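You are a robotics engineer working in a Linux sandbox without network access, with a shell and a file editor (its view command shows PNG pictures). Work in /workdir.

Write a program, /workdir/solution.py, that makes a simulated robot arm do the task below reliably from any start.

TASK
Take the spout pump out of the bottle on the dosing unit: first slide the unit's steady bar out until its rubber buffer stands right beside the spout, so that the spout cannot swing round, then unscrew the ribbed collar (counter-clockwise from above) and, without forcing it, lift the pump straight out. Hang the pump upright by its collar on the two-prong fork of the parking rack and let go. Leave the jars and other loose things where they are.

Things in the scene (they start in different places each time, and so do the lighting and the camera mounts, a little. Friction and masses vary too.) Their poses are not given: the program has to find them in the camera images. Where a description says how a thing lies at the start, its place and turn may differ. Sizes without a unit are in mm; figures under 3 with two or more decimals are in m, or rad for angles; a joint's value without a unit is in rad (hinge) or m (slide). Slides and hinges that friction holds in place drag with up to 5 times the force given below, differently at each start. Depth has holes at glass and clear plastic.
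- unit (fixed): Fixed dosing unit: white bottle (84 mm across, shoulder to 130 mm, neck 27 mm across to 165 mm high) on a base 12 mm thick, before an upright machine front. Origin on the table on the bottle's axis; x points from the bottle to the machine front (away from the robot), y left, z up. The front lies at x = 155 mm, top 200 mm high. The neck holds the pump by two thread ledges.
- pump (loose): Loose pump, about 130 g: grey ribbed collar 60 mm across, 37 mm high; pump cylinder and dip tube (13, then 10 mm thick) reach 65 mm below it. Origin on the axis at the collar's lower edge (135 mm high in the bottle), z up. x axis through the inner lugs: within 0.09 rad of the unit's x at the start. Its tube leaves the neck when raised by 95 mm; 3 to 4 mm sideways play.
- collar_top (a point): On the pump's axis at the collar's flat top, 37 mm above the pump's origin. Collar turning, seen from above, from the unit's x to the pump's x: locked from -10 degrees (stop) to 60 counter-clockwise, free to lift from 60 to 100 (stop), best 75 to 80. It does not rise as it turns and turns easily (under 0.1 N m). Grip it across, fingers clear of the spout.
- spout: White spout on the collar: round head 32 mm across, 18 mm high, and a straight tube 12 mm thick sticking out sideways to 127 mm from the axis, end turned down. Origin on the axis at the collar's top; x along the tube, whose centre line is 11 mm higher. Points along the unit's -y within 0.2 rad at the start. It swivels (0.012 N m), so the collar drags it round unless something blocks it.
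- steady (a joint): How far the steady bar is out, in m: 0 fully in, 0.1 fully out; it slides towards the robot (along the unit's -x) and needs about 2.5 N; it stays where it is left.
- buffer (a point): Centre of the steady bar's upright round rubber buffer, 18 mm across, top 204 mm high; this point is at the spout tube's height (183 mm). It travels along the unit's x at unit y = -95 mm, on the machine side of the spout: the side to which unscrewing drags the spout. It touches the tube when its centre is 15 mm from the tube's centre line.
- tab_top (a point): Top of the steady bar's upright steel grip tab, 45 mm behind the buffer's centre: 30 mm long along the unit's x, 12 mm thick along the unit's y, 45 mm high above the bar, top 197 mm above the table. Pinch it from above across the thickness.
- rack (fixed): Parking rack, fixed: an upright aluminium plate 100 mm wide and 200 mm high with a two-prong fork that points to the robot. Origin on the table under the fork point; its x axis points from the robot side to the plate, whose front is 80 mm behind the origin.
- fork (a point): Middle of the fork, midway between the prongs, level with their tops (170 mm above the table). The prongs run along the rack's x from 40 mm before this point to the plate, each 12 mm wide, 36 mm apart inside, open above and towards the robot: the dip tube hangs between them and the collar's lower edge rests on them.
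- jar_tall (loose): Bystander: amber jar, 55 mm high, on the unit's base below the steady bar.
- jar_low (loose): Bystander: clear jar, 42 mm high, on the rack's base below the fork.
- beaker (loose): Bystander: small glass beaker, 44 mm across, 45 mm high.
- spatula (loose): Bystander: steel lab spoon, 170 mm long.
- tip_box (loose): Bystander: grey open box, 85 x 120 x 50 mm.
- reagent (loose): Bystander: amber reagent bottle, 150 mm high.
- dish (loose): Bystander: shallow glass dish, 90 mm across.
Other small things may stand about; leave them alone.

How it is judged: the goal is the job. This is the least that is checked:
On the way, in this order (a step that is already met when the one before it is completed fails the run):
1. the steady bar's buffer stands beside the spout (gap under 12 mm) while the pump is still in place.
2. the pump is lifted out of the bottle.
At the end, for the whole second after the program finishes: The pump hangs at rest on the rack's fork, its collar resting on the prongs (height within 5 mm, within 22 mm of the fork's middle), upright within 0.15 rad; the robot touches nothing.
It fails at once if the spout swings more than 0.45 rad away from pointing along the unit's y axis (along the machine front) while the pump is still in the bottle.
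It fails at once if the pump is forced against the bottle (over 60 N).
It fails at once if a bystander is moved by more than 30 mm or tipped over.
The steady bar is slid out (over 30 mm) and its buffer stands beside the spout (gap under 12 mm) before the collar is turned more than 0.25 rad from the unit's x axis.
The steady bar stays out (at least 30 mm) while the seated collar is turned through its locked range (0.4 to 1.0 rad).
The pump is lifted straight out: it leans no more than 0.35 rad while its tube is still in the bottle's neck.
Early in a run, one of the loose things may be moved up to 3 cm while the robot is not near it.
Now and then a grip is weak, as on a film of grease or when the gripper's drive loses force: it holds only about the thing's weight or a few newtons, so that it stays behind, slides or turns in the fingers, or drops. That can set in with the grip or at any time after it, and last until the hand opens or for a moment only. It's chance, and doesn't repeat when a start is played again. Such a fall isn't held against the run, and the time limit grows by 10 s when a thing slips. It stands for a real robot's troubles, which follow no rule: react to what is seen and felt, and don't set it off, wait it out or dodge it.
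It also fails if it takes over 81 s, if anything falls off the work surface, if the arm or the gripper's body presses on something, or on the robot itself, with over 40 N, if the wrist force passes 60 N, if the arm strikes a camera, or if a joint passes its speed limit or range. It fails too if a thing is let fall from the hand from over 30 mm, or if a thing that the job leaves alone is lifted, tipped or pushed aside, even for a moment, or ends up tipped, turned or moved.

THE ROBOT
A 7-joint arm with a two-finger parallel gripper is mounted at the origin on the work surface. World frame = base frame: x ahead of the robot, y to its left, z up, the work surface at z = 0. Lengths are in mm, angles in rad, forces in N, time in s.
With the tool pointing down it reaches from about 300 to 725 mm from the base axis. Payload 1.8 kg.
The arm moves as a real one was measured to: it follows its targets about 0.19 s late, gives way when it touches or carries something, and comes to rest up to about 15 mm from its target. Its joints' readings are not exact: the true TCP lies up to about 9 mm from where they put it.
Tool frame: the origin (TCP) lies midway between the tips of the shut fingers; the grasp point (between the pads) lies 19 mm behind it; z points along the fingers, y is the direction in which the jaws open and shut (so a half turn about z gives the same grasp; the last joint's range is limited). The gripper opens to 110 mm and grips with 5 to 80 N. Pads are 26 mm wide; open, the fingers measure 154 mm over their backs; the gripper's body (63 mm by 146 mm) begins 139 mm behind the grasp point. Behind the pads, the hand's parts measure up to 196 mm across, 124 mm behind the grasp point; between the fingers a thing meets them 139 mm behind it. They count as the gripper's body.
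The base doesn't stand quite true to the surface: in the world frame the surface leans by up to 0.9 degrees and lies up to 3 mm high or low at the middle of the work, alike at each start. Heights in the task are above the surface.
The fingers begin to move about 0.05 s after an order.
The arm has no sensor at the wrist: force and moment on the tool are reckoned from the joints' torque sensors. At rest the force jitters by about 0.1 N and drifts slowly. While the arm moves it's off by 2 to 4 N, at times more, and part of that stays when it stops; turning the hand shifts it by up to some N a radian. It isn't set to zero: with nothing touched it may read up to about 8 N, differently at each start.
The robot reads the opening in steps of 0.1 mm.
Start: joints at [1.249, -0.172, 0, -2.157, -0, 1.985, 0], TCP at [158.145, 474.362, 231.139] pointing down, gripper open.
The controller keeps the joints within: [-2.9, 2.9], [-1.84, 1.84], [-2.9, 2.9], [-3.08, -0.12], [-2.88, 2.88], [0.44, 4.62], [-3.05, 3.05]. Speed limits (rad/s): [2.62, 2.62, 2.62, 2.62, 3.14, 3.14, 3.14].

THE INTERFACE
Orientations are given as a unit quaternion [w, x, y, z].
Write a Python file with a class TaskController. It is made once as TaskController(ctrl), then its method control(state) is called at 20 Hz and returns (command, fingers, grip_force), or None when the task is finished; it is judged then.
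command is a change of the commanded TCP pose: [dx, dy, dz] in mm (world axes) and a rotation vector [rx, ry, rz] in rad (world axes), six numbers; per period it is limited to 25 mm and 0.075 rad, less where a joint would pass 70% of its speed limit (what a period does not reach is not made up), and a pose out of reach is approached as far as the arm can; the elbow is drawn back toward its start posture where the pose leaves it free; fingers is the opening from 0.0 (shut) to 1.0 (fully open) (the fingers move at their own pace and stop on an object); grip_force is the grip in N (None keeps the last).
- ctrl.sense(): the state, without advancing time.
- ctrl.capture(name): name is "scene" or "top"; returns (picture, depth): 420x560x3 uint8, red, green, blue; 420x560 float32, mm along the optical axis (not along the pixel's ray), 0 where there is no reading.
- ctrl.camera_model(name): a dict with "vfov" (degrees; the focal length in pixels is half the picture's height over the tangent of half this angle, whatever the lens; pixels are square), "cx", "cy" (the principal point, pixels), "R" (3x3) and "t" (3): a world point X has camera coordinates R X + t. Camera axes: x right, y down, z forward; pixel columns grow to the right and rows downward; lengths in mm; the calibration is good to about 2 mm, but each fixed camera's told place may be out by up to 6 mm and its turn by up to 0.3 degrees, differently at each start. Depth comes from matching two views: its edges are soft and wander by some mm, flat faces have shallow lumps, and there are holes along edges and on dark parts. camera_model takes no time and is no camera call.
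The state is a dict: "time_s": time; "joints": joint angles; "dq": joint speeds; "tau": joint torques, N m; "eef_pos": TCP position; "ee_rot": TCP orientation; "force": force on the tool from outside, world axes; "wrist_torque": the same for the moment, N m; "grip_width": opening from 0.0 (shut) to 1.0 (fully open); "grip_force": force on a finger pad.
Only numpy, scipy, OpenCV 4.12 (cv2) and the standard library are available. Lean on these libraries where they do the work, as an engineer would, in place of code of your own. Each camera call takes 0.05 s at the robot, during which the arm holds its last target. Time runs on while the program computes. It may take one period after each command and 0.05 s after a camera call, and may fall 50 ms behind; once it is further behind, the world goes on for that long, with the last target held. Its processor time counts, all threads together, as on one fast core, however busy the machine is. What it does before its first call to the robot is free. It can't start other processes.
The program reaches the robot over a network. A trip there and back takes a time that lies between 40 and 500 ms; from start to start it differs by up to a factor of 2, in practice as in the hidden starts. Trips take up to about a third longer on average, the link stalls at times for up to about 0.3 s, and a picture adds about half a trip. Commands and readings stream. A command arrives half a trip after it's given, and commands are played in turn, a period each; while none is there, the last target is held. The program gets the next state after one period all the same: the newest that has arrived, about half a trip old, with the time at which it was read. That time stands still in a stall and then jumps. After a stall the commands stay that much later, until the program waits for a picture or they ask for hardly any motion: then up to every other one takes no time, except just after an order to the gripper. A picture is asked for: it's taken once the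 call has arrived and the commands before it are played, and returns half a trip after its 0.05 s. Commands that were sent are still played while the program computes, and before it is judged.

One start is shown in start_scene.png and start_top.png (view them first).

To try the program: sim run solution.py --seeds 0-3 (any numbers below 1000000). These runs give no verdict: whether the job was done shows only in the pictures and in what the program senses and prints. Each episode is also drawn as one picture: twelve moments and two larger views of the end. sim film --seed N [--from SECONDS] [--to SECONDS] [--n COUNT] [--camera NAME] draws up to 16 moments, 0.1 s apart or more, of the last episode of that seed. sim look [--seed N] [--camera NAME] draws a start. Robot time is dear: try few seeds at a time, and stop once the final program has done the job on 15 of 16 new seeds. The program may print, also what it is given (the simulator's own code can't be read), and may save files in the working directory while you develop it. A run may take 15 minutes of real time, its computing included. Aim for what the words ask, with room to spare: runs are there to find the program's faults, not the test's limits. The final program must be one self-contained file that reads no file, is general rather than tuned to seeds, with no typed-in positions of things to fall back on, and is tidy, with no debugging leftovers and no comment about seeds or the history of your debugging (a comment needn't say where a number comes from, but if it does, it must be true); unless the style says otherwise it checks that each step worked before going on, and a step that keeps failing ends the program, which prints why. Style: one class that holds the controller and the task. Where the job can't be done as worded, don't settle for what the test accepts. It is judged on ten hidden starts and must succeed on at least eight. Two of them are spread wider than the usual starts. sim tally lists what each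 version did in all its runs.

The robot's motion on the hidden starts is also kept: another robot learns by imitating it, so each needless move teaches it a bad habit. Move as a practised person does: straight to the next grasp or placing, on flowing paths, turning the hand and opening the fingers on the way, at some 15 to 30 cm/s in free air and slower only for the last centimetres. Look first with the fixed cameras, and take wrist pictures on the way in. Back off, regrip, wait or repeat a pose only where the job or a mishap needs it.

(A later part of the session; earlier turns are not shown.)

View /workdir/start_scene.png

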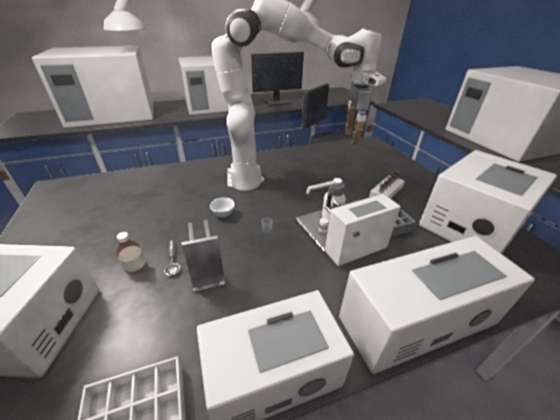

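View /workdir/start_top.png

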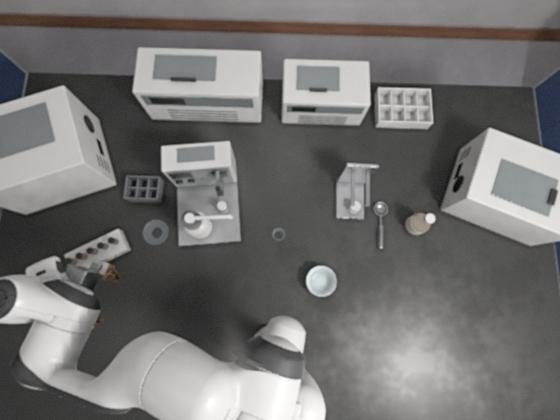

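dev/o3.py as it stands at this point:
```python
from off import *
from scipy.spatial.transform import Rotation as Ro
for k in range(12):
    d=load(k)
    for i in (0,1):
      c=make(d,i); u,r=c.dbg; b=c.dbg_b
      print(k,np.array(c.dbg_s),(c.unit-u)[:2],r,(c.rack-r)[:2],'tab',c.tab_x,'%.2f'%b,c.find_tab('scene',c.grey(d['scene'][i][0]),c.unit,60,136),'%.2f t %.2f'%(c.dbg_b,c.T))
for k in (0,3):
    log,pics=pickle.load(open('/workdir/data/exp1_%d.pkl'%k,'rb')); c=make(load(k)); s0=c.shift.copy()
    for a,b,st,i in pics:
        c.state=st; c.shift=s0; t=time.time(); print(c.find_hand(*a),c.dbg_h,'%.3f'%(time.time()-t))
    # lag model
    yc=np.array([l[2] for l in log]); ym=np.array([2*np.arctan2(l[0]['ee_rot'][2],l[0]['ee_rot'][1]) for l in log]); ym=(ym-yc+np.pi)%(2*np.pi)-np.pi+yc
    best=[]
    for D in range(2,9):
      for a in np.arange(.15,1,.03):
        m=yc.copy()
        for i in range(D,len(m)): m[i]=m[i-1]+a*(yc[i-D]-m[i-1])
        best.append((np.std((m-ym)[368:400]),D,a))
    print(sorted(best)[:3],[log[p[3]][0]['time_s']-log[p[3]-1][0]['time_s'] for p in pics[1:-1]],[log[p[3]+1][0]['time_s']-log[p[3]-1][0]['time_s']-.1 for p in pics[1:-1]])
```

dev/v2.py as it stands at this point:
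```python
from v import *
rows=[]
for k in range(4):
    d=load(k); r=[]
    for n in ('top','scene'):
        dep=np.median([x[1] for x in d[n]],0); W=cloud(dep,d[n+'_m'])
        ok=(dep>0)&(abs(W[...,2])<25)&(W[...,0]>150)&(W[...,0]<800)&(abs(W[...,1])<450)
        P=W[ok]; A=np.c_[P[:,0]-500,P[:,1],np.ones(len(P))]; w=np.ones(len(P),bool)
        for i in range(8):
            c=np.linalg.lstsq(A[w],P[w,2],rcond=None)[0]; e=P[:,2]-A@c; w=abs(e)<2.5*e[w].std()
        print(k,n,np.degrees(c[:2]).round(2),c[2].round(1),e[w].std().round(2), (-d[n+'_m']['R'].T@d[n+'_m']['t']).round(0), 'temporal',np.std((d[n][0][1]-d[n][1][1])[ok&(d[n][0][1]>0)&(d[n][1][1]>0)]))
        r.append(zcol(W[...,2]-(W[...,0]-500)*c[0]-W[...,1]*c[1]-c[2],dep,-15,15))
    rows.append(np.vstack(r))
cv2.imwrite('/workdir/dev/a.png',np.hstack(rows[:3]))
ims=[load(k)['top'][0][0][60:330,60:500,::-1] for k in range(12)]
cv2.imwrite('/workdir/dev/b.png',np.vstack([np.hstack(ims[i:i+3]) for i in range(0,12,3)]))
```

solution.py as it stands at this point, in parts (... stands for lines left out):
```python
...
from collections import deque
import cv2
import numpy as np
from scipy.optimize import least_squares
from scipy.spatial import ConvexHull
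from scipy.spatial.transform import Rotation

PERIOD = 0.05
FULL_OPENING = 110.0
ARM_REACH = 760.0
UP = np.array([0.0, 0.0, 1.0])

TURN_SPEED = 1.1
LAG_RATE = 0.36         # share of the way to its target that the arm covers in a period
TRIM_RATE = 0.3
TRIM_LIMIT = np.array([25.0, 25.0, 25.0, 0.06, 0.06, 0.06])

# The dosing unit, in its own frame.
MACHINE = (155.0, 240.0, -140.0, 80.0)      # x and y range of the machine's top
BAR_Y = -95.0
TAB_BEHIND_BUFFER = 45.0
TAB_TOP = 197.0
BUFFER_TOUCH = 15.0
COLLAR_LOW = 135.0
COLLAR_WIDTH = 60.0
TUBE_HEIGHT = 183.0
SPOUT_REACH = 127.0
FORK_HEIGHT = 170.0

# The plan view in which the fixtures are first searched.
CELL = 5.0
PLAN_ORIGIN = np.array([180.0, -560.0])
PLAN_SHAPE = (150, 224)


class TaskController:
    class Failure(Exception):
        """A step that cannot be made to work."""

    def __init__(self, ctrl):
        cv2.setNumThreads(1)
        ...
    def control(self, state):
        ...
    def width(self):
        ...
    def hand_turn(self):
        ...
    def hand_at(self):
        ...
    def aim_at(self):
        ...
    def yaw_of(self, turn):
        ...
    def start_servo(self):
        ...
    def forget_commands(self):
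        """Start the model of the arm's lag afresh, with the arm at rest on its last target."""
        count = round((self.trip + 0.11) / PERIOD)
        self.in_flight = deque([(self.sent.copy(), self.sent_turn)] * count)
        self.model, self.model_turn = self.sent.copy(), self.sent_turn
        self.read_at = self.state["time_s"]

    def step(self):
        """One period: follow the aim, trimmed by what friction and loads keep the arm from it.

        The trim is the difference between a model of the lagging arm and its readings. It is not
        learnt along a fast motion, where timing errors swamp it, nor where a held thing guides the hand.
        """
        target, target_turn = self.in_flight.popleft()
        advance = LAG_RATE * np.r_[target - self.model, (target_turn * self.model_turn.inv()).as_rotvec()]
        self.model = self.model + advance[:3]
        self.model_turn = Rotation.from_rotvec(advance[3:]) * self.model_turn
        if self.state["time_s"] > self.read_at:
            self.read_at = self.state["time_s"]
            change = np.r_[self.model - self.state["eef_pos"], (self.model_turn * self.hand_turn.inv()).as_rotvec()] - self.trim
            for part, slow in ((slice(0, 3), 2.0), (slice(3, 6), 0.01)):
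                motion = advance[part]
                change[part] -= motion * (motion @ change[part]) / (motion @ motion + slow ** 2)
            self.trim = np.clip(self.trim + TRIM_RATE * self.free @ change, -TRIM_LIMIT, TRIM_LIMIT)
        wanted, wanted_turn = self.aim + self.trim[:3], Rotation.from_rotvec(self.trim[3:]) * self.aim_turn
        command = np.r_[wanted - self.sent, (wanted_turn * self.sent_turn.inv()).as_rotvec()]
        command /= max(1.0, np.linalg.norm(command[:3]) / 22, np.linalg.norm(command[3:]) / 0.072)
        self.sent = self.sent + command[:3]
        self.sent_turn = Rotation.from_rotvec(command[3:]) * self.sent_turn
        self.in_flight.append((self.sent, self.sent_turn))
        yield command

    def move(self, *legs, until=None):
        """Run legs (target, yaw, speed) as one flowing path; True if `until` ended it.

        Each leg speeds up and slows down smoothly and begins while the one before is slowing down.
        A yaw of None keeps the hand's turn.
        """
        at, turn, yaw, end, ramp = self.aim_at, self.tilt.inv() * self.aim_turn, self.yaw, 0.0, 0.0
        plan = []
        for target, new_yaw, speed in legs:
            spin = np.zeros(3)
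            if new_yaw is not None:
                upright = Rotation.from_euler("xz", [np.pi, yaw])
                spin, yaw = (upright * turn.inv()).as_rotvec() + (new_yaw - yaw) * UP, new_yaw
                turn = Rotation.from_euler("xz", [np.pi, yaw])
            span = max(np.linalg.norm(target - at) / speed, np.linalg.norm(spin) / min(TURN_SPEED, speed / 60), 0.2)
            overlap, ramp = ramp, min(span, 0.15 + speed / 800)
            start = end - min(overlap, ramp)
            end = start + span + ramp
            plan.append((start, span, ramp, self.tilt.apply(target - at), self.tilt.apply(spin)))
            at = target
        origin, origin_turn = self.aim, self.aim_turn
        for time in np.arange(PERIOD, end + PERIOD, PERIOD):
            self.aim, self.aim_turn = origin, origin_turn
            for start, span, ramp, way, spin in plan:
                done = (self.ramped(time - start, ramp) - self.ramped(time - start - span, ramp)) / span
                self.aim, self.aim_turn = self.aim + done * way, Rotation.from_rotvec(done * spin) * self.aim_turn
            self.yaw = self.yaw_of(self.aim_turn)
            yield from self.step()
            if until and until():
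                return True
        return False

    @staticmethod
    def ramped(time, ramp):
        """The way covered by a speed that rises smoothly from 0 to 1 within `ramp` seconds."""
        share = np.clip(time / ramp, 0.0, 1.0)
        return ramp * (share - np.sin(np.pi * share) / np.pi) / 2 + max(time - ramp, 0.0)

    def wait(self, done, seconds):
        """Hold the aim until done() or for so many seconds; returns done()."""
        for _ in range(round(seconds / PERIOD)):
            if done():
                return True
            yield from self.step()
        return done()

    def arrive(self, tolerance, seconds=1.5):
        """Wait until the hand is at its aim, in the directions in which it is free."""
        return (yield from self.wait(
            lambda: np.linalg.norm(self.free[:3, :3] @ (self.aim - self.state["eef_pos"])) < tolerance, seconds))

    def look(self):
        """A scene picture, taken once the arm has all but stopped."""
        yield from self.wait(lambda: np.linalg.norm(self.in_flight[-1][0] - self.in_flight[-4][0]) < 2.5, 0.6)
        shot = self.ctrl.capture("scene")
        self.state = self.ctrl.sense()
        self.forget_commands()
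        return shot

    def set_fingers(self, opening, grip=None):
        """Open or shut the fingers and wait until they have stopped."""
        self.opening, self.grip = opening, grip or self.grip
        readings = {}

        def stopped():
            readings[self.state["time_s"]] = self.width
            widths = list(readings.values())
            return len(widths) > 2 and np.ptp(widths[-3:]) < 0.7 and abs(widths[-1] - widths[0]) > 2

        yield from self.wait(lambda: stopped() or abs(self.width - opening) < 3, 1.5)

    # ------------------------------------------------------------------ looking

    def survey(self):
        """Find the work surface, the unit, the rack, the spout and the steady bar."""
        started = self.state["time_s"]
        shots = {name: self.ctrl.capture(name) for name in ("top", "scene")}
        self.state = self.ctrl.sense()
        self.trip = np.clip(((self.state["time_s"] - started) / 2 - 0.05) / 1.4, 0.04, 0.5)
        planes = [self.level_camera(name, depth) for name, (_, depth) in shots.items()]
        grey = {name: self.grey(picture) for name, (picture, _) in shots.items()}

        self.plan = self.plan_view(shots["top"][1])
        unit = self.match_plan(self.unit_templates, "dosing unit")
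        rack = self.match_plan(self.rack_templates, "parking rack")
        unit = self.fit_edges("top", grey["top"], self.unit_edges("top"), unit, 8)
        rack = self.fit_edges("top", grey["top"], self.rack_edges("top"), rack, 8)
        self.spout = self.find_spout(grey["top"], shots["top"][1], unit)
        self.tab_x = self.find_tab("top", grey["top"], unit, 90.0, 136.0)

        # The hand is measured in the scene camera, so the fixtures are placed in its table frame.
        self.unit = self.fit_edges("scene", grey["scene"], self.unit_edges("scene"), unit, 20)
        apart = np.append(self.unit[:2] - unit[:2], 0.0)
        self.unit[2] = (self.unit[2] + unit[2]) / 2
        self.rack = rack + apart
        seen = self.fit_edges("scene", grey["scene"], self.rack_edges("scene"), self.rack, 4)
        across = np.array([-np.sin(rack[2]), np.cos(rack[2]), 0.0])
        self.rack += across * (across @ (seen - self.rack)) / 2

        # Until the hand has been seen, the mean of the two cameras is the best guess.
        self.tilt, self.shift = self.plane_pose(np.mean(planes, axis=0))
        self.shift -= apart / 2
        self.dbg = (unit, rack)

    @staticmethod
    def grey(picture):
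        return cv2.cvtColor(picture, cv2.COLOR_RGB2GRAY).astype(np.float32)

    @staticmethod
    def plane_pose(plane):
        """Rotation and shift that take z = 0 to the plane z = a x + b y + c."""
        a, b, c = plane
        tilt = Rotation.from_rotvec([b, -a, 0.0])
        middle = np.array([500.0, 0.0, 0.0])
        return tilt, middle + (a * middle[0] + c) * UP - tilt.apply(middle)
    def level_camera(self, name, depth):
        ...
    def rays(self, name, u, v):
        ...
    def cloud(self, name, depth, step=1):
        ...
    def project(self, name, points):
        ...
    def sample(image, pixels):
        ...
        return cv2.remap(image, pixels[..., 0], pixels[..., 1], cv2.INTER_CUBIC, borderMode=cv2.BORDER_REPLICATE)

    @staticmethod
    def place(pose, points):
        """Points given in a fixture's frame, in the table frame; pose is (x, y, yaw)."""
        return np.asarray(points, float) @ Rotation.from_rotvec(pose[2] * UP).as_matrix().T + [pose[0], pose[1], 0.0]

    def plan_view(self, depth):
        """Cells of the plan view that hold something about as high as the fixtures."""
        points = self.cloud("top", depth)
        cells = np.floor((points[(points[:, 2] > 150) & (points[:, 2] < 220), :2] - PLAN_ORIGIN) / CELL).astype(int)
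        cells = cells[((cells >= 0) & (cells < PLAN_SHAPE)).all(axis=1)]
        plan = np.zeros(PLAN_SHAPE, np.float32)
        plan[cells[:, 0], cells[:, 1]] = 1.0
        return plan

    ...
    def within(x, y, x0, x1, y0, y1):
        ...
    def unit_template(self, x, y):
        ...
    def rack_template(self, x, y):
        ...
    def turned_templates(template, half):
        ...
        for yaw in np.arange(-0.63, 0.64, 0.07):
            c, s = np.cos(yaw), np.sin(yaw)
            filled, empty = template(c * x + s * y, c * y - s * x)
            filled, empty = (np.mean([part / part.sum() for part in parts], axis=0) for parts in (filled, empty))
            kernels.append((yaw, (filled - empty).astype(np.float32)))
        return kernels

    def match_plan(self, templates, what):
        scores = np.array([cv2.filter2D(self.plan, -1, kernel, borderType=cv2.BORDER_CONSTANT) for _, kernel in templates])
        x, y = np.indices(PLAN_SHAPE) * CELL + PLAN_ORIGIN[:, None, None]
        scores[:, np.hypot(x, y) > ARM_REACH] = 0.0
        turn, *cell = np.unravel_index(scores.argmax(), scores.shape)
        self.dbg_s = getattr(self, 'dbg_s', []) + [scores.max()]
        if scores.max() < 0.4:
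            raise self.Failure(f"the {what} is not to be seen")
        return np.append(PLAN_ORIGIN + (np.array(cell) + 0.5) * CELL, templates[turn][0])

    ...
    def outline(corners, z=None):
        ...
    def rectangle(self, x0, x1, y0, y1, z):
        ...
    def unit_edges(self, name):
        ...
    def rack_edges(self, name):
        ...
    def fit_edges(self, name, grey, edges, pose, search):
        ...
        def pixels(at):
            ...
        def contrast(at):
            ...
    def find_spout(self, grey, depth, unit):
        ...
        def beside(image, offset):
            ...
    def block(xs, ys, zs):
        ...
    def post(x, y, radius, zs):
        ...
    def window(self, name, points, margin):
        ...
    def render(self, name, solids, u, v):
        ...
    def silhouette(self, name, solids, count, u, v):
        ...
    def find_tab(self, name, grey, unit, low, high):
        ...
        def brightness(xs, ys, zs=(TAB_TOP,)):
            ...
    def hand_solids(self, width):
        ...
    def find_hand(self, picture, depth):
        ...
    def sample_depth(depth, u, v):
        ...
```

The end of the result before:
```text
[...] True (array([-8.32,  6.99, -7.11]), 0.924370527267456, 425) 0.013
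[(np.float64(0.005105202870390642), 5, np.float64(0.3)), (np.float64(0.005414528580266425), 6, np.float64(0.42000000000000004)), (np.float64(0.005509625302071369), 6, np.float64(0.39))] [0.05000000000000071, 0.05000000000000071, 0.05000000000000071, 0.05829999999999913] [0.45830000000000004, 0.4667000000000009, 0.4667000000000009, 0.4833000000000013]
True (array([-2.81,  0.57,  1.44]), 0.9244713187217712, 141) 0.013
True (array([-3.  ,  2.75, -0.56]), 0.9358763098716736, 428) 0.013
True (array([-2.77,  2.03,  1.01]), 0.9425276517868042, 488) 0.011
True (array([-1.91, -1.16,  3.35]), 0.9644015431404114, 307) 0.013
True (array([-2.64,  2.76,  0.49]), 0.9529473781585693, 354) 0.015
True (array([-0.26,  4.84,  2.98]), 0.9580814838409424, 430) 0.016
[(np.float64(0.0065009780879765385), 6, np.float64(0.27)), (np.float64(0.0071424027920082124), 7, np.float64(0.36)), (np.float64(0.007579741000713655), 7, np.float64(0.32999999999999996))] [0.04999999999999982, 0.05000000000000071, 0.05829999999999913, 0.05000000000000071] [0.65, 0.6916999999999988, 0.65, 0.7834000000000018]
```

```bash
cd /workdir; python3 - <<'E'
s=open('solution.py').read()
s=s.replace('''        unit = self.match_plan(self.unit_templates, "dosing unit")
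        rack = self.match_plan(self.rack_templates, "parking rack")
''','''        unit = self.match_plan(self.plan, self.unit_templates, "dosing unit")
        x, y, _ = self.local(unit, PLAN_POINTS).transpose(2, 0, 1)
        rack = self.match_plan(self.plan * ~self.within(x, y, -50, 255, -150, 90), self.rack_templates, "parking rack")
''')
s=s.replace("def match_plan(self, templates, what)","def match_plan(self, plan, templates, what)").replace("cv2.filter2D(self.plan,","cv2.filter2D(plan,")
s=s.replace('''        x, y = np.indices(PLAN_SHAPE) * CELL + PLAN_ORIGIN[:, None, None]
        scores[:, np.hypot(x, y) > ARM_REACH] = 0.0
        turn, *cell = np''','''        scores[:, np.linalg.norm(PLAN_POINTS, axis=-1) > ARM_REACH] = 0.0
        turn, row, column = np''').replace("np.append(PLAN_ORIGIN + (np.array(cell) + 0.5) * CELL, templates[turn][0])","np.append(PLAN_POINTS[row, column, :2], templates[turn][0])")
s=s.replace("PLAN_SHAPE = (150, 224)\n","PLAN_SHAPE = (150, 224)\nPLAN_POINTS = np.dstack([(np.dstack(np.indices(PLAN_SHAPE)) + 0.5) * CELL + PLAN_ORIGIN, np.zeros(PLAN_SHAPE)])\n")
s=s.replace('''    def plan_view(''','''    @staticmethod
    def local(pose, points):
        """Points of the table frame in a fixture's frame."""
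        return (points - np.array([pose[0], pose[1], 0.0])) @ Rotation.from_rotvec(pose[2] * UP).as_matrix()

    def plan_view(''')
s=s.replace("LAG_RATE = 0.36","LAG_RATE = 0.33")
s=s.replace('''    #TASK
''','''    # ------------------------------------------------------------------ the job

    def task(self):
        self.survey()
        self.start_servo()
        yield from self.set_steady_bar()
        yield from self.take_pump_out()
        yield from self.hang_pump()

    def note(self, *a):
        pass

    def set_steady_bar(self):
        """Slide the bar out to the spout; ends with the open hand above the collar."""
        self.opening = 42.0
        above = self.place(self.unit, [self.tab_x - 3, BAR_Y, 240])
        yield from self.move((above, self.unit[2], FAST))
        yield from self.sight_hand()
        for _ in range(3):
            yield from self.slide_bar()
            picture, depth = yield from self.sight_hand()
            self.note('tab seen', self.find_tab("scene", self.grey(picture), self.unit, 30.0, 136.0), 'expected', self.tab_x)
            return

    def sight_hand(self):
        for _ in range(3):
            shot = yield from self.look()
            if self.find_hand(*shot):
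                self.note('hand', self.dbg_h)
                return shot
        raise self.Failure("the fingers are not to be seen")

    def slide_bar(self):
        pinch = self.place(self.unit, [self.tab_x - 3, BAR_Y, 170])
        yield from self.move((pinch + 42 * UP, None, BRISK), (pinch, None, 100))
        yield from self.arrive(4)
        self.note('at tab', self.local(self.unit, self.hand_at))
        yield from self.grasp(0, 35)
        self.note('pinched', self.local(self.unit, self.hand_at), self.width)
        goal = -BAR_Y * np.tan(self.spout) + (BUFFER_TOUCH + 3) / np.cos(self.spout) + TAB_BEHIND_BUFFER
        along = self.place([0, 0, self.unit[2]], [1, 0, 0])
        self.free[:3, :3] = np.outer(along, along)
        start = self.hand_at
        end = start + (goal - self.tab_x) * along
        yield from self.move((end, None, 70))
        yield from self.arrive(1.5, 2.0)
        self.note('slid', self.local(self.unit, self.hand_at), 'goal', goal)
        yield from self.set_fingers(42)
        self.tab_x = goal
        self.free = np.eye(6)
        hover = self.place(self.unit, [0, 0, 216])
        clear = self.aim_at + (hover[2] - self.aim_at[2]) * UP
        yield from self.move((clear, None, BRISK), (hover, self.collar_yaw(), FAST), until=self.open_when_clear)

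    def open_when_clear(self):
        if self.aim_at[2] > 210:
            self.opening = 90.0

    def collar_yaw(self):
        """The hand's yaw for gripping the collar, so that the turn keeps both fingers clear of the spout."""
        yaw = self.unit[2] + self.spout + (np.pi - UNSCREW) / 2
        last_joint = np.arctan2(self.unit[1], self.unit[0]) - yaw - UNSCREW
        return yaw if last_joint > -2.9 else yaw - np.pi

    def grasp(self, opening, grip):
        """Shut the fingers and let the thing guide the hand."""
        self.free = np.zeros((6, 6))
        yield from self.set_fingers(opening, grip)
        self.give_way()

    def give_way(self):
        """Take the hand's place as the aim, which unloads it."""
        self.aim = self.state["eef_pos"].copy()

    def take_pump_out(self):
        seat = self.place(self.unit, [0, 0, COLLAR_LOW + TIP_ABOVE_EDGE])
        yield from self.move((seat + 35 * UP, None, BRISK), (seat, None, 100))
        yield from self.arrive(3)
        self.note('at collar', self.local(self.unit, self.hand_at))
        yield from self.grasp(0, 18)
        self.note('gripped', self.local(self.unit, self.hand_at), self.width)
        self.free[5, 5] = 1
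        yaw = self.yaw_of(self.hand_turn)
        yield from self.move((self.aim_at, yaw + UNSCREW, 55))
        yield from self.wait(lambda: self.yaw_of(self.hand_turn) > self.yaw - 0.06, 1.0)
        self.give_way()
        self.note('turned', self.local(self.unit, self.hand_at), self.yaw_of(self.hand_turn) - yaw)
        self.free = np.diag([1.0, 1, 0, 1, 1, 1])
        start = self.aim_at
        rest = self.state["force"][2]
        if (yield from self.move((start + 28 * UP, None, 40), (start + 155 * UP, None, 140), until=lambda: rest - self.state["force"][2] > 14)):
            raise self.Failure("blocked")
        self.free = np.eye(6)
        self.note('lifted', self.width)

    def hang_pump(self):
        rest = self.place(self.rack, [0, 0, FORK_HEIGHT + TIP_ABOVE_EDGE])
        yield from self.move((rest + 120 * UP, self.yaw, FAST), (rest + 85 * UP, None, BRISK))
        yield from self.sight_hand()
        yield from self.move((rest + 15 * UP, None, 120), (rest - 8 * UP, None, 30))
        self.note('down', self.local(self.rack, self.hand_at))
        self.free = np.zeros((6, 6))
        yield from self.wait(lambda: False, 0.5)
        self.note('down', self.local(self.rack, self.hand_at))
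        self.give_way()
        yield from self.set_fingers(88)
        self.free = np.eye(6)
        yield from self.move((rest + 80 * UP, None, BRISK))
        yield from self.sight_hand()
''')
s=s.replace("TURN_SPEED = 1.1","FAST, BRISK = 280.0, 160.0\nUNSCREW = np.radians(78)\nTIP_ABOVE_EDGE = 9.0\nTURN_SPEED = 1.1")
open('solution.py','w').write(s)
E
cat > dev/mk.py <<'E'
# builds dev/run.py = solution + logging subclass (+ optional extra file)
import sys
s=open('/workdir/solution.py').read()
s+='''

Base=TaskController
import pickle,os
np.set_printoptions(precision=2,suppress=True,linewidth=200)
class Spy:
    def __init__(s,c,o): s.c,s.o=c,o
    def sense(s): return s.c.sense()
    def camera_model(s,n): return s.c.camera_model(n)
    def capture(s,n):
        r=s.c.capture(n); s.o.pics.append(dict(name=n,shot=r,st=s.c.sense(),i=len(s.o.log),shift=getattr(s.o,'shift',None),tab=getattr(s.o,'tab_x',None))); return r
class TaskController(Base):
    def __init__(s,c):
        s.log=[];s.pics=[];s.notes=[]
        super().__init__(Spy(c,s))
        s.models={n:c.camera_model(n) for n in('top','scene')}
        s.tag='%d'%(abs(s.models['top']['t'].sum())*1000%100000)
    def note(s,*a):
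        print('%.2f [%d]'%(s.state['time_s'],len(s.log)),*[round(float(x),3) if isinstance(x,float) else x for x in a])
    def save(s):
        pickle.dump(dict(log=s.log,pics=s.pics,models=s.models,**{k:getattr(s,k,None) for k in('unit','rack','spout','tilt','trip')}),open('/workdir/data/run_%s.pkl'%s.tag,'wb'))
    def control(s,st):
        try: r=super().control(st)
        except Exception:
            s.save(); raise
        if not s.log and hasattr(s,'trim'): print('tag',s.tag,'unit',s.unit,'rack',s.rack,'spout %.3f tab %.1f trip %.2f'%(s.spout,s.tab_x,s.trip))
        if r is None: s.save(); return r
        s.log.append(dict(st=s.state,aim=s.aim.copy(),aim_turn=s.aim_turn.as_quat(),trim=s.trim.copy(),shift=s.shift.copy(),op=s.opening,grip=s.grip,cmd=r[0],yaw=s.yaw))
        return r
'''
if len(sys.argv)>1: s+=open(sys.argv[1]).read()
open('/workdir/dev/run.py','w').write(s)
E
OMP_NUM_THREADS=1 python3 dev/o3.py | head -24 | cut -c1-70; python3 dev/mk.py; sim run dev/run.py --seeds 0-1
```

```text
0 [0.88 0.64] [  5.75 -10.01] [559.88 315.2   -0.04] [ 5.87 -7.  ] tab
0 [0.85 0.72] [  5.49 -10.26] [559.73 315.13  -0.03] [ 5.6  -7.08] tab
1 [0.86 0.55] [-9.95  4.94] [589.84 -74.53  -0.17] [-10.     4.68] tab
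1 [0.85 0.56] [-9.98  5.57] [589.83 -74.63  -0.17] [-10.07   5.06] tab
2 [0.87 0.63] [2.52 2.67] [379.07 229.51  -0.13] [2.52 2.64] tab 127.5
2 [0.88 0.69] [2.5  2.95] [379.21 229.64  -0.14] [2.46 2.67] tab 127.5
3 [0.9 0.6] [-7.14  1.23] [443.14 -53.44   0.09] [-7.07  0.56] tab 124
3 [0.85 0.58] [-7.44  1.32] [443.02 -53.22   0.09] [-7.37  0.54] tab 1
4 [0.88 0.67] [-5.8   4.93] [514.33 106.78   0.13] [-5.94  5.97] tab 1
4 [0.86 0.69] [-6.01  5.13] [514.58 106.82   0.13] [-6.13  6.01] tab 1
5 [0.86 0.65] [ 0.43 -2.32] [438.57 265.94  -0.18] [ 0.63 -1.26] tab 1
5 [0.86 0.67] [ 0.3  -2.33] [438.32 265.88  -0.18] [ 0.51 -1.21] tab 1
6 [0.86 0.62] [0.3  0.14] [ 557.51 -231.19   -0.13] [ 0.16 -0.88] tab 
6 [0.84 0.6 ] [0.19 0.3 ] [ 557.54 -231.16   -0.13] [ 0.04 -0.84] tab 
7 [0.87 0.68] [6.41 0.68] [ 427.63 -223.45   -0.06] [ 6.35 -0.33] tab 
7 [0.87 0.69] [6.3  0.74] [ 427.45 -223.41   -0.06] [ 6.23 -0.38] tab 
8 [0.85 0.67] [1.52 4.79] [ 521.72 -130.43   -0.06] [1.43 3.29] tab 12
8 [0.86 0.66] [1.72 4.8 ] [ 521.88 -130.32   -0.06] [1.63 3.22] tab 12
9 [0.8  0.66] [-8.52  0.11] [574.81 219.44   0.16] [-8.71  1.29] tab 1
9 [0.81 0.65] [-8.49 -0.13] [574.96 219.48   0.16] [-8.7   1.21] tab 1
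10 [0.84 0.69] [-0.33 -2.48] [ 497.54 -251.77   -0.14] [-0.53 -3.87] t
10 [0.88 0.72] [ 0.05 -2.13] [ 497.45 -251.59   -0.14] [-0.18 -3.75] t
11 [0.85 0.6 ] [1.74 2.58] [ 560.1  -101.37    0.14] [1.48 4.34] tab 1
11 [0.86 0.63] [1.35 2.6 ] [ 560.05 -101.17    0.14] [1.13 4.18] tab 1
seed 0: ran (23.54 s, 0.57 s of it while the program computed)
  peaks (forces smoothed over 0.04 s; joint_speed as a share of its limit): {'wrist_N': 6.83, 'joint_speed': 0.3}
  printed:
    tag 52775 unit [388.04 258.15  -0.2 ] rack [435.8  -52.79   0.09] spout -0.024 tab 124.0 trip 0.16
    4.16 [56] hand (array([-2.36,  0.79, -1.65]), 0.9279319047927856, 418)
    5.61 [85] at tab [117.18 -95.91 169.6 ]
    6.11 [95] pinched [119.06 -96.93 170.11] 9.835
    7.67 [126] slid [ 57.27 -96.96 169.64] goal 60.725
    10.06 [167] hand (array([-0.23, -4.25,  6.79]), 0.9250926971435547, 256)
    10.06 [167] tab seen 59.0 expected 60.725
    11.25 [191] at collar [ -1.65  -1.15 143.64]
    11.75 [201] gripped [  3.5   -1.44 141.06] 57.873
    13.70 [240] turned [  2.82  -0.93 141.3 ] 1.314
    15.65 [279] lifted 57.769
    18.20 [323] hand (array([ 0.4 ,  6.08, -0.78]), 0.8734936714172363, 503)
    19.87 [356] down [ -0.31   0.61 177.21]
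    20.36 [366] down [  1.5    0.17 177.13]
    22.04 [393] hand (array([ 2.65,  1.02, -6.79]), 0.9377006888389587, 509)
seed 1: ran (28.0 s, 0.68 s of it while the program computed)
  peaks (forces smoothed over 0.04 s; joint_speed as a share of its limit): {'wrist_N': 13.72, 'joint_speed': 0.36}
  printed:
    tag 91547 unit [ 395.14 -273.88    0.18] rack [565.81 308.13  -0.04] spout 0.052 tab 128.5 trip 0.18
    5.06 [75] hand (array([-8.02, 12.71, -6.84]), 0.9304286241531372, 708)
    6.86 [111] at tab [129.03 -96.08 170.22]
    7.26 [119] pinched [127.16 -93.22 170.49] 10.353
    10.41 [182] slid [ 79.26 -93.73 170.36] goal 67.969
    13.80 [245] hand (array([ 6.33, -4.17,  5.91]), 0.9287402629852295, 478)
    13.80 [245] tab seen 79.5 expected 67.969
    15.15 [272] at collar [ -2.83  -0.04 144.44]
    15.53 [280] gripped [  2.65  -3.24 145.8 ] 57.666
    17.55 [320] turned [  4.66  -1.51 145.58] 1.318
    19.50 [359] lifted 57.666
    22.94 [422] hand (array([-7.65, -1.81, -5.09]), 0.9110628366470337, 402)
    24.59 [455] down [ -0.75  -0.98 181.65]
    25.09 [465] down [ -0.36  -0.87 174.23]
    26.64 [491] hand (array([ 2.24,  0.73, -4.87]), 0.9095360040664673, 417)
seed 0 drawn, picture: /workdir/pics/film_16_0.png
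seed 1 drawn, picture: /workdir/pics/film_16_1.png
2 run
```

View /workdir/pics/film_16_0.png

```bash
cd /workdir; cat > dev/pl.py <<'E'
import sys,pickle,numpy as np,cv2
from scipy.spatial.transform import Rotation as Ro
def plot(tag):
    r=pickle.load(open('/workdir/data/run_%s.pkl'%tag,'rb')); L=r['log']; n=len(L); sx=min(3.4,1750/n)
    U=Ro.from_euler('z',r['unit'][2]).as_matrix(); D=int(round((r['trip']+.11)/.05))+2
    aim=np.array([l['aim'] for l in L]); pos=np.array([l['st']['eef_pos'] for l in L]); aimd=aim[np.maximum(np.arange(n)-D,0)]
    Rm=Ro.from_quat([l['st']['ee_rot'] for l in L],scalar_first=True); Ra=Ro.from_quat([l['aim_turn'] for l in L])[np.maximum(np.arange(n)-D,0)]
    tr=np.array([l['trim'] for l in L]); F=np.array([l['st']['force'] for l in L])
    t=np.array([l['st']['time_s'] for l in L]); sp=np.r_[0,np.linalg.norm(np.diff(pos,axis=0),axis=1)/np.maximum(np.diff(t),.02)]
    P=[('speed, z-100, width',np.c_[sp,pos[:,2]-100,[l['st']['grip_width']*110 for l in L]],0,320,50),('err',(pos-aimd)@U,-15,15,5),('trim',tr[:,:3]@U,-25,25,5),('rot err deg',np.degrees((Rm*Ra.inv()).as_rotvec()),-4,4,1),('force',(F-F[0])@U,-15,15,5),('tz, grip/50',np.c_[[l['st']['wrist_torque'][2] for l in L],[l['st']['grip_force']/50 for l in L]],-1,1,.25)]
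    H=150; im=np.full((H*len(P),1800,3),255,np.uint8)
    for j,(nm,Y,lo,hi,g) in enumerate(P):
        f=lambda y:(j*H+H-3-(np.clip(y,lo,hi)-lo)/(hi-lo)*(H-6))
        for y in np.arange(lo,hi+1e-6,g): cv2.line(im,(30,int(f(y))),(1800,int(f(y))),(150,)*3 if abs(y)<1e-6 else (225,)*3); cv2.putText(im,'%g'%y,(0,int(f(y))+3),0,.3,(0,0,0))
        for i in range(0,n,20): cv2.line(im,(int(30+i*sx),j*H),(int(30+i*sx),j*H+H),(225,)*3); cv2.putText(im,str(i),(int(30+i*sx),H*len(P)-3),0,.35,(0,0,0))
        for c,col in zip(Y.T,((0,0,220),(0,160,0),(220,0,0))): cv2.polylines(im,[np.c_[30+np.arange(n)*sx,f(c)].astype(np.int32)],False,col,1,cv2.LINE_AA)
        cv2.putText(im,nm+' '+tag,(40,j*H+14),0,.45,(0,0,0))
    for p in r['pics']: cv2.line(im,(int(30+p['i']*sx),0),(int(30+p['i']*sx),H*len(P)),(0,200,255))
    return im
cv2.imwrite('/workdir/dev/a.png',np.vstack([plot(t) for t in sys.argv[1:]]))
E
python3 dev/pl.py 52775 91547
```

View /workdir/dev/a.png

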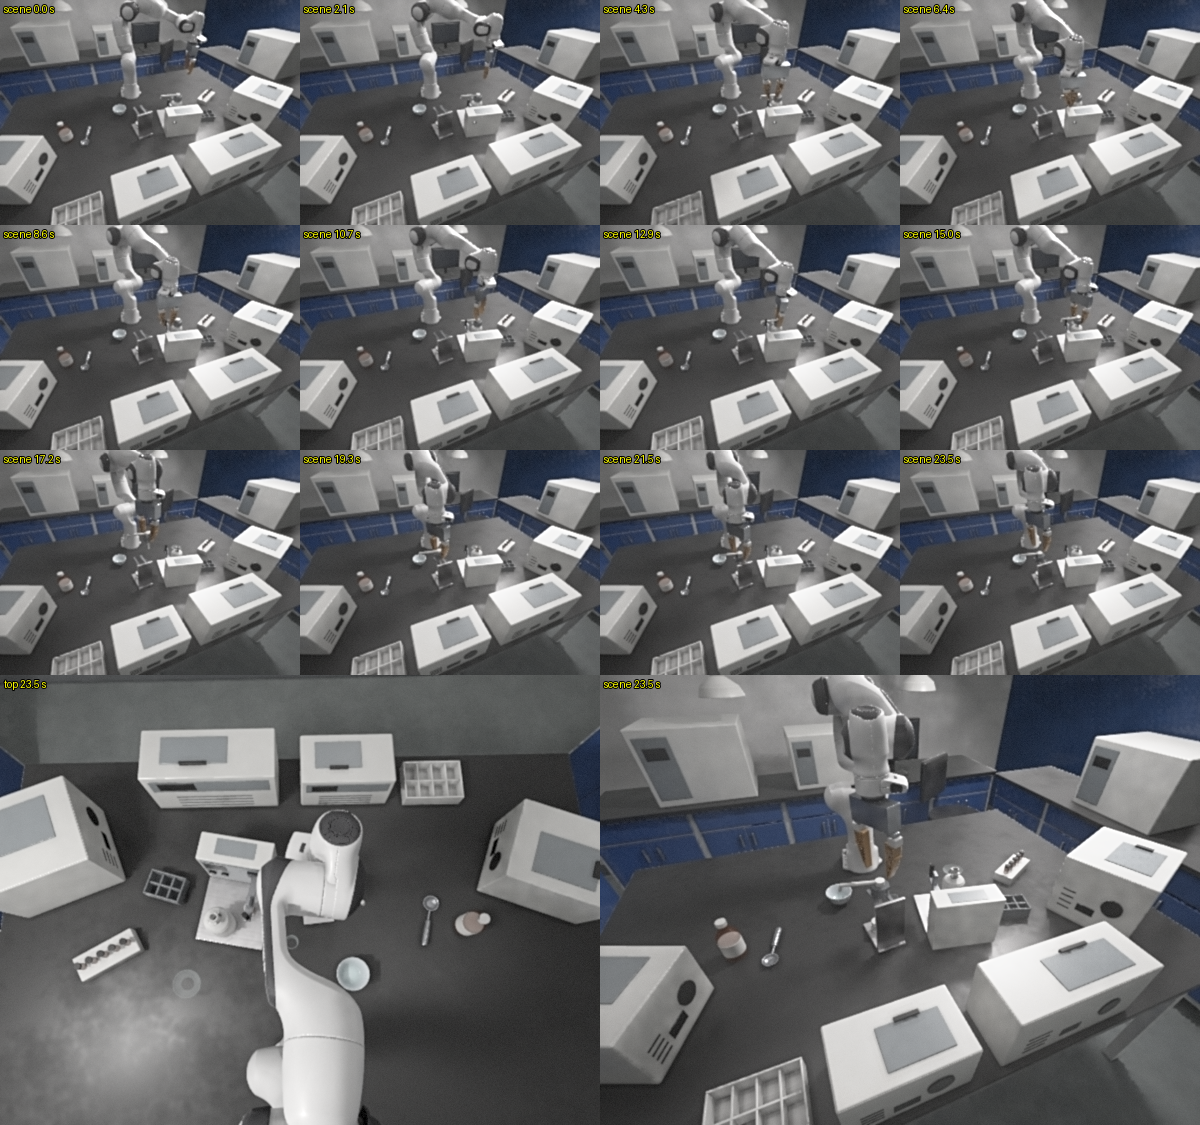

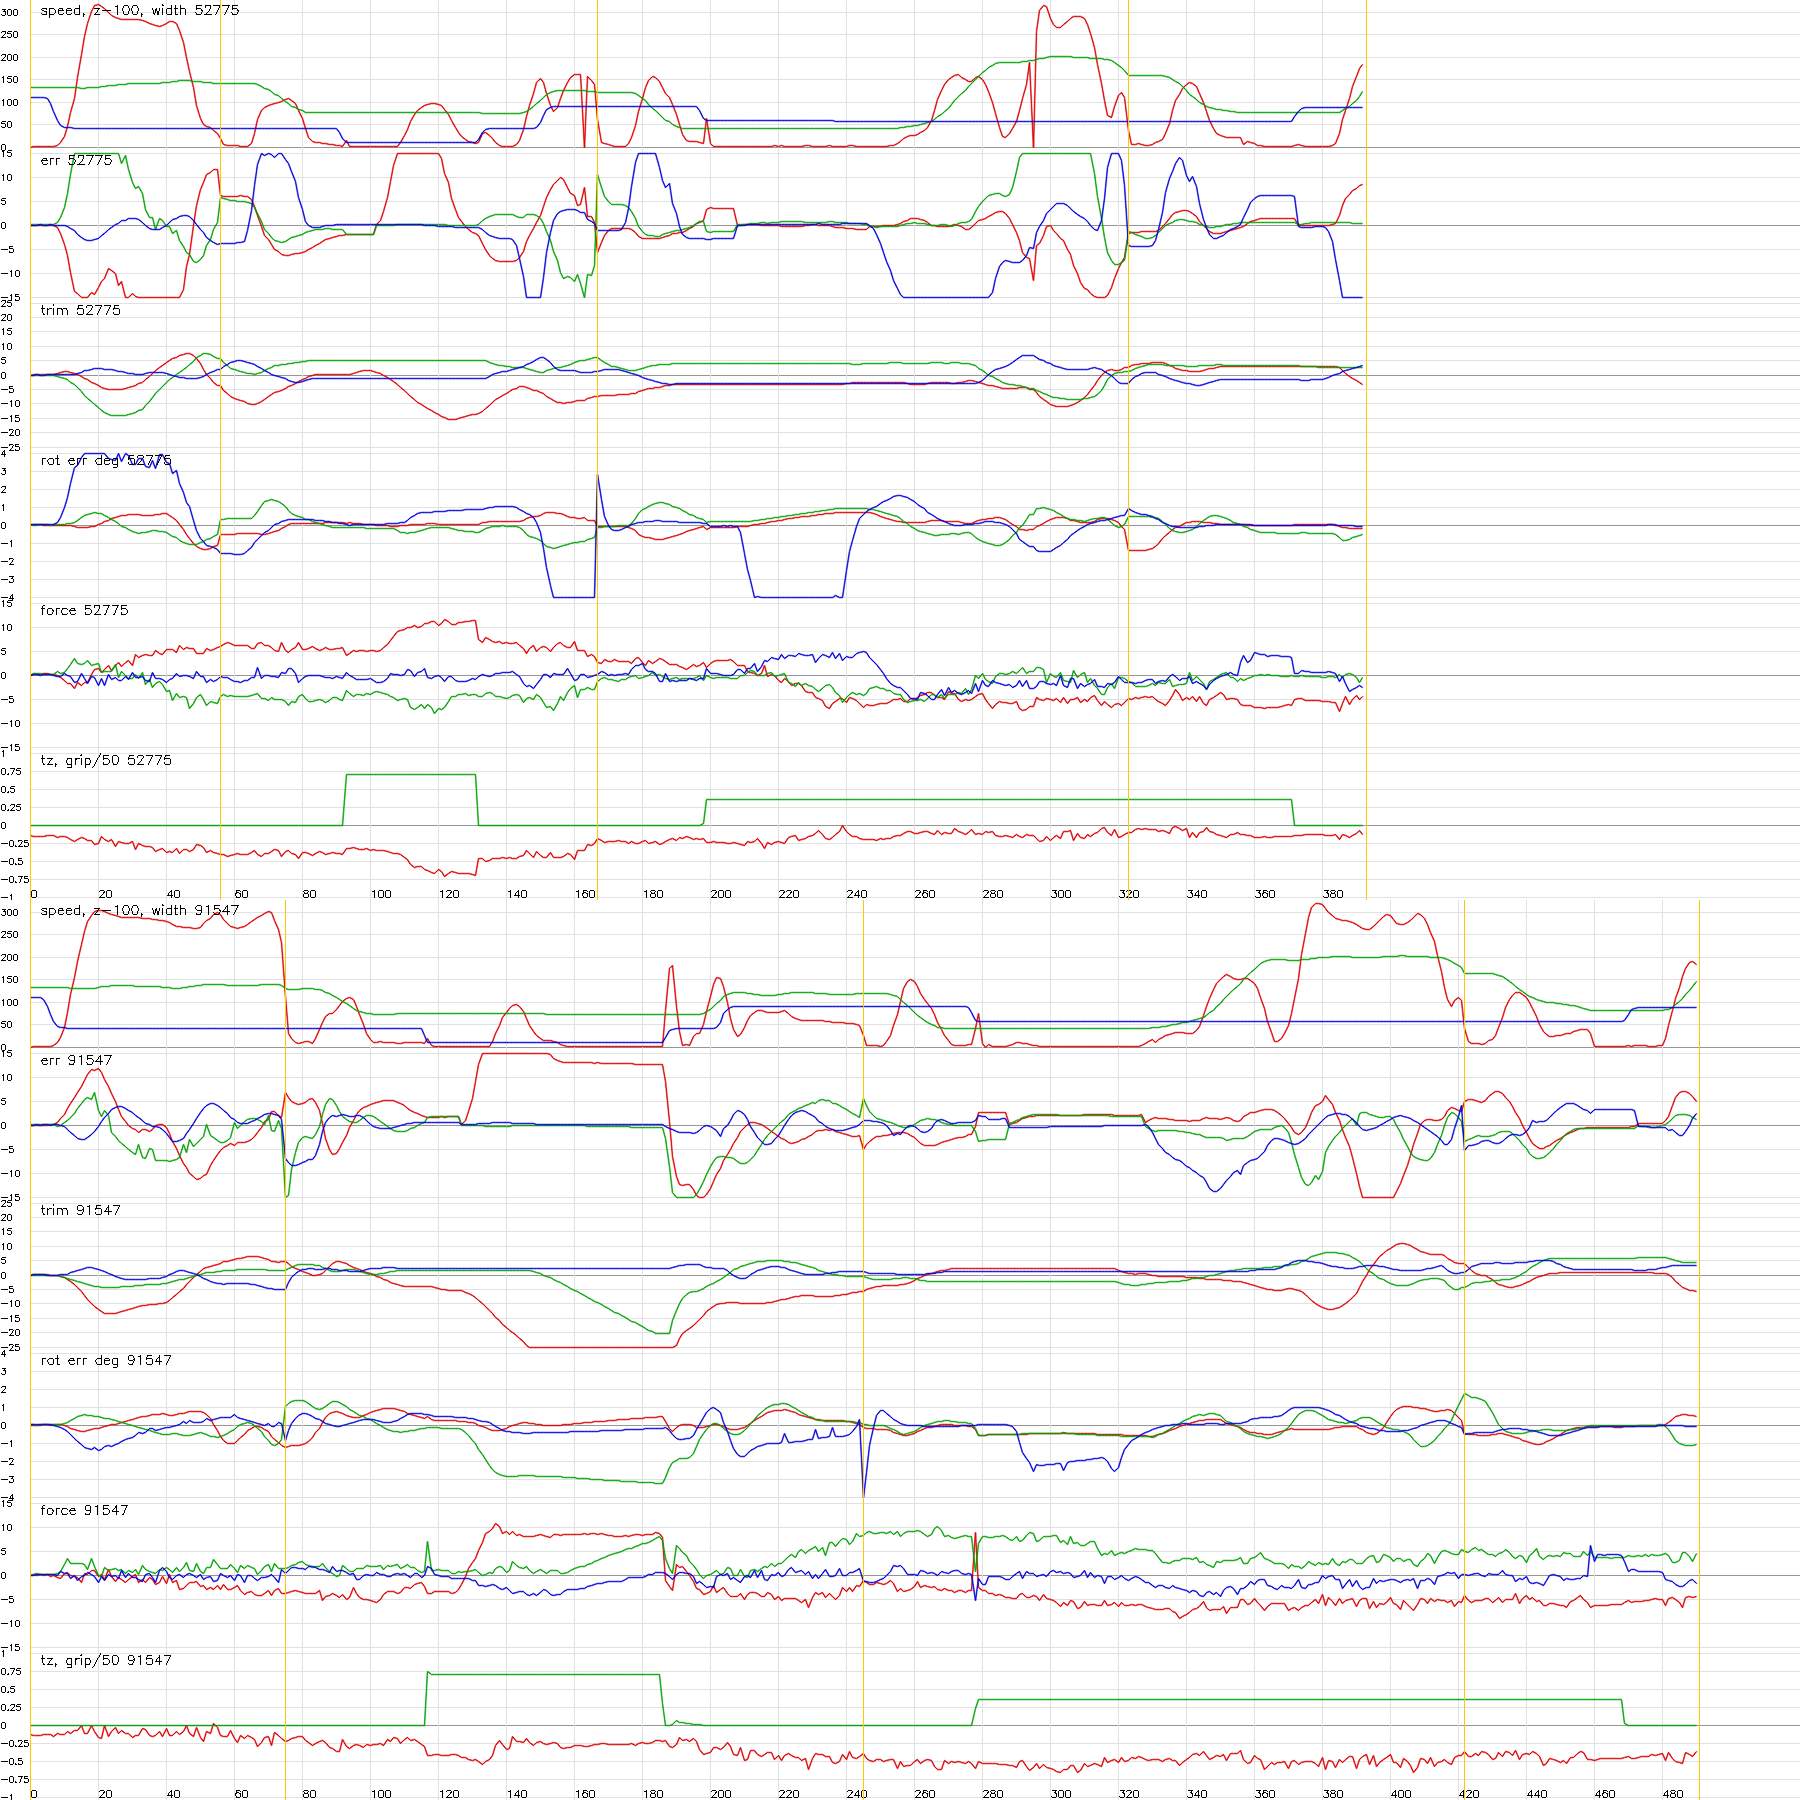

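```bash
cd /workdir; python3 - <<'E'
s=open('solution.py').read()
a=s.index("    def step(self):"); b=s.index("    # ------------------------------------------------------------------ looking")
s=s[:a]+'''    def step(self):
        """One period: follow the aim, trimmed by what friction and loads keep the arm from it.

        The trim is the difference between a model of the lagging arm and its readings. It is not
        learnt along a fast motion, where timing errors swamp it, nor where a held thing guides the hand.
        """
        target, target_turn = self.in_flight.popleft()
        advance = LAG_RATE * np.r_[target - self.model, (target_turn * self.model_turn.inv()).as_rotvec()]
        self.model = self.model + advance[:3]
        self.model_turn = Rotation.from_rotvec(advance[3:]) * self.model_turn
        if self.state["time_s"] > self.read_at:
            self.read_at = self.state["time_s"]
            behind = np.r_[self.model - self.state["eef_pos"], (self.model_turn * self.hand_turn.inv()).as_rotvec()]
            change = self.free @ (behind - self.trim)
            for part, slow, limit in ((slice(0, 3), *self.trim_range), (slice(3, 6), 0.01, 0.06)):
                motion = advance[part]
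                change[part] -= motion * (motion @ change[part]) / (motion @ motion + slow ** 2)
                self.trim[part] += TRIM_RATE * self.free[part, part] @ change[part]
                self.trim[part] /= max(1.0, np.linalg.norm(self.trim[part]) / limit)
        wanted, wanted_turn = self.aim + self.trim[:3], Rotation.from_rotvec(self.trim[3:]) * self.aim_turn
        command = np.r_[wanted - self.sent, (wanted_turn * self.sent_turn.inv()).as_rotvec()]
        command /= max(1.0, np.linalg.norm(command[:3]) / 22, np.linalg.norm(command[3:]) / 0.072)
        self.sent = self.sent + command[:3]
        self.sent_turn = Rotation.from_rotvec(command[3:]) * self.sent_turn
        self.in_flight.append((self.sent, self.sent_turn))
        yield command

    def move(self, *legs, until=None):
        """Run legs (target, yaw, speed) as one path with rounded corners; True if `until` ended it.

        A yaw of None keeps the hand's turn.
        """
        at, turn, yaw = self.aim_at, self.tilt.inv() * self.aim_turn, self.yaw
        ways, spins, spans = [], [], []
        for target, new_yaw, speed in legs:
            spin = np.zeros(3)
            if new_yaw is not None:
                upright = Rotation.from_euler("xz", [np.pi, yaw])
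                spin, yaw = (upright * turn.inv()).as_rotvec() + (new_yaw - yaw) * UP, new_yaw
                turn = Rotation.from_euler("xz", [np.pi, yaw])
            ways.append(self.tilt.apply(target - at))
            spins.append(self.tilt.apply(spin))
            spans.append(max(np.linalg.norm(ways[-1]) / speed, np.linalg.norm(spin) / min(TURN_SPEED, speed / 60), 0.2))
            at = target
        speeds = np.vstack([np.zeros(3), np.array(ways) / np.array(spans)[:, None], np.zeros(3)])
        room = np.minimum(np.r_[spans, np.inf], np.r_[np.inf, spans])
        blends = np.minimum(0.25 + np.linalg.norm(np.diff(speeds, axis=0), axis=1) / 900, 1.2 * room)
        corners = np.cumsum([blends[0] / 2, *spans])
        origin, origin_turn = self.aim, self.aim_turn
        for time in np.arange(PERIOD, corners[-1] + blends[-1] / 2 + PERIOD, PERIOD):
            shares = -np.diff(self.ramped(time - corners + blends / 2, blends)) / spans
            self.aim, self.aim_turn = origin + shares @ ways, origin_turn
            for share, spin in zip(shares, spins):
                self.aim_turn = Rotation.from_rotvec(share * spin) * self.aim_turn
            self.yaw = self.yaw_of(self.aim_turn)
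            yield from self.step()
            if until and until():
                return True
        return False

    @staticmethod
    def ramped(time, ramp):
        """The way covered by a speed that rises smoothly from 0 to 1 within `ramp` seconds."""
        share = np.clip(time / ramp, 0.0, 1.0)
        return ramp * (share - np.sin(np.pi * share) / np.pi) / 2 + np.maximum(time - ramp, 0.0)

    def wait(self, seconds, until=lambda: False):
        """Hold the aim for so many seconds; True if `until` ended it."""
        for _ in range(round(seconds / PERIOD)):
            if until():
                return True
            yield from self.step()
        return until()

    def arrive(self, tolerance, seconds=1.5):
        """Wait until the hand is at its aim, in the directions in which it is free."""
        yield from self.wait(seconds, lambda: np.linalg.norm(self.free[:3, :3] @ (self.aim - self.state["eef_pos"])) < tolerance)

    def look(self):
        """A scene picture, taken as soon as the arm has caught up with its commands."""
        free, self.free = self.free, HELD
        yield from self.wait(0.25)
        shot = self.ctrl.capture("scene")
        self.state, self.free = self.ctrl.sense(), free
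        self.forget_commands()
        return shot

    def grasp(self, grip):
        """Shut the fingers and let the thing guide the hand."""
        self.free, self.opening, self.grip = HELD, 0.0, grip
        yield from self.wait(self.trip + 0.9, lambda: self.state["grip_force"] > 0.7 * grip)
        yield from self.wait(0.1)
        self.give_way()

    def give_way(self):
        """Take the hand's place as the aim, which unloads it."""
        self.aim = self.state["eef_pos"].copy()

    def release(self, opening):
        self.opening = opening
        yield from self.wait(0.2)
        self.free = FREE

'''+s[b:]
s=s.replace("TRIM_LIMIT = np.array([25.0, 25.0, 25.0, 0.06, 0.06, 0.06])\n","""UNLOADED, DRAGGING = (2.0, 25.0), (8.0, 60.0)   # advance per period that halves the learning; largest trim
FREE, HELD = np.eye(6), np.zeros((6, 6))        # directions in which the trim is learnt
""").replace("TURN_SPEED = 1.1","TURN_SPEED = 1.3")
s=s.replace("        self.free = np.eye(6)\n        self.forget","        self.free, self.trim_range = FREE, UNLOADED\n        self.forget")
a=s.index("    def grasp(self, opening, grip)"); b=s.index("    def take_pump_out")
s=s[:a]+s[b:]
open('solution.py','w').write(s)
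E
cat > dev/x_touch.py <<'E'

class TaskController(TaskController):
    def task(s):
        s.survey(); s.start_servo(); U=lambda *p:s.place(s.unit,p)
        s.opening=42.
        yield from s.move((U(124,-95,240),s.unit[2],FAST)); yield from s.sight_hand(); yield from s.sight_hand()
        s.opening=0.
        yield from s.move((U(185,-80,218),None,BRISK)); yield from s.wait(.6); yield from s.sight_hand()
        f=s.state['force'][2]
        yield from s.move((U(185,-80,180),None,12),until=lambda:s.state['force'][2]-f>3.5)
        s.free=HELD; yield from s.wait(.3); s.note('touch',s.local(s.unit,s.hand_at)); yield from s.sight_hand(); s.note('touch after look',s.local(s.unit,s.hand_at)); s.give_way(); s.free=FREE
        yield from s.move((U(185,-80,235),None,BRISK))
        s.opening=90.
        for y in (.9,1.4,1.9):
            yield from s.move((U(0,0,216),s.unit[2]+y,BRISK)); yield from s.sight_hand()
E
python3 dev/mk.py dev/x_touch.py; sim run dev/run.py --seeds 1,2,5
```

```text
seed 1: ran (17.59 s, 0.57 s of it while the program computed)
  peaks (forces smoothed over 0.04 s; joint_speed as a share of its limit): {'wrist_N': 5.71, 'joint_speed': 0.38}
  printed:
    tag 91547 unit [ 395.04 -273.88    0.18] rack [565.71 308.08  -0.04] spout 0.052 tab 128.5 trip 0.10
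    5.16 [81] hand (array([ -4.6 ,   8.63, -10.22]), 0.931067705154419, 704)
    5.63 [86] hand (array([-0.03,  0.3 , -1.9 ]), 0.9108812808990479, 691)
    7.58 [120] hand (array([ 1.24, -0.13,  1.96]), 0.9268525838851929, 911)
    10.53 [179] touch [184.79 -79.55 196.77]
    11.03 [184] hand (array([-0.18,  0.14,  1.24]), 0.9270282983779907, 834)
    11.03 [184] touch after look [184.66 -79.37 198.02]
    13.78 [234] hand (array([-0.05, -0.03,  6.29]), 0.9389037489891052, 488)
    15.01 [253] hand (array([3.03, 1.72, 2.36]), 0.9088125228881836, 178)
    16.18 [271] hand (array([-3.52,  0.75, -4.95]), 0.9436830282211304, 515)
seed 2: ran (15.84 s, 0.6 s of it while the program computed)
  peaks (forces smoothed over 0.04 s; joint_speed as a share of its limit): {'wrist_N': 7.84, 'joint_speed': 0.35}
  printed:
    tag 16855 unit [352.54 232.55  -0.16] rack [579.94 -69.84  -0.17] spout 0.032 tab 127.5 trip 0.12
    3.60 [50] hand (array([-3.09,  4.25, -4.91]), 0.9230598211288452, 380)
    4.06 [55] hand (array([ 0.03,  1.22, -1.85]), 0.9216311573982239, 372)
    5.97 [89] hand (array([0.19, 0.43, 1.58]), 0.9151883125305176, 495)
    8.97 [149] touch [183.71 -80.11 197.98]
    9.43 [154] hand (array([ 0.12, -1.6 , -0.24]), 0.9175909161567688, 461)
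    9.43 [154] touch after look [184.09 -81.67 197.75]
    12.12 [204] hand (array([ 2.46, -0.19,  7.76]), 0.9279109835624695, 240)
    13.28 [223] hand (array([ 0.23, -1.46, -5.36]), 0.9350436329841614, 191)
    14.44 [242] hand (array([-2.57,  4.26, -0.18]), 0.9381425380706787, 311)
seed 5: ran (17.13 s, 0.57 s of it while the program computed)
  peaks (forces smoothed over 0.04 s; joint_speed as a share of its limit): {'wrist_N': 1.54, 'joint_speed': 0.36}
  printed:
    tag 95097 unit [427.43 -74.41  -0.09] rack [439.04 264.46  -0.18] spout 0.108 tab 126.0 trip 0.21
    5.07 [71] hand (array([-2.51,  2.04, -7.75]), 0.9156829118728638, 557)
    5.68 [76] hand (array([-0.12,  1.18, -0.57]), 0.9121769666671753, 537)
    7.73 [110] hand (array([ 0.21, -0.45,  1.32]), 0.9263877868652344, 707)
    9.62 [148] touch [182.86 -79.62 202.42]
    10.23 [153] hand (array([ 0.27,  1.  , -1.57]), 0.924878716468811, 682)
    10.23 [153] touch after look [183.63 -78.62 199.75]
    13.06 [202] hand (array([-1.24,  1.75,  7.45]), 0.940000057220459, 398)
    14.36 [221] hand (array([ 3.16, -2.39,  0.61]), 0.8972111344337463, 150)
    15.68 [239] hand (array([-1.96,  2.06,  0.11]), 0.9401397705078125, 408)
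seed 1 drawn, picture: /workdir/pics/film_19_1.png
seed 2 drawn, picture: /workdir/pics/film_19_2.png
seed 5 drawn, picture: /workdir/pics/film_19_5.png
3 run
```

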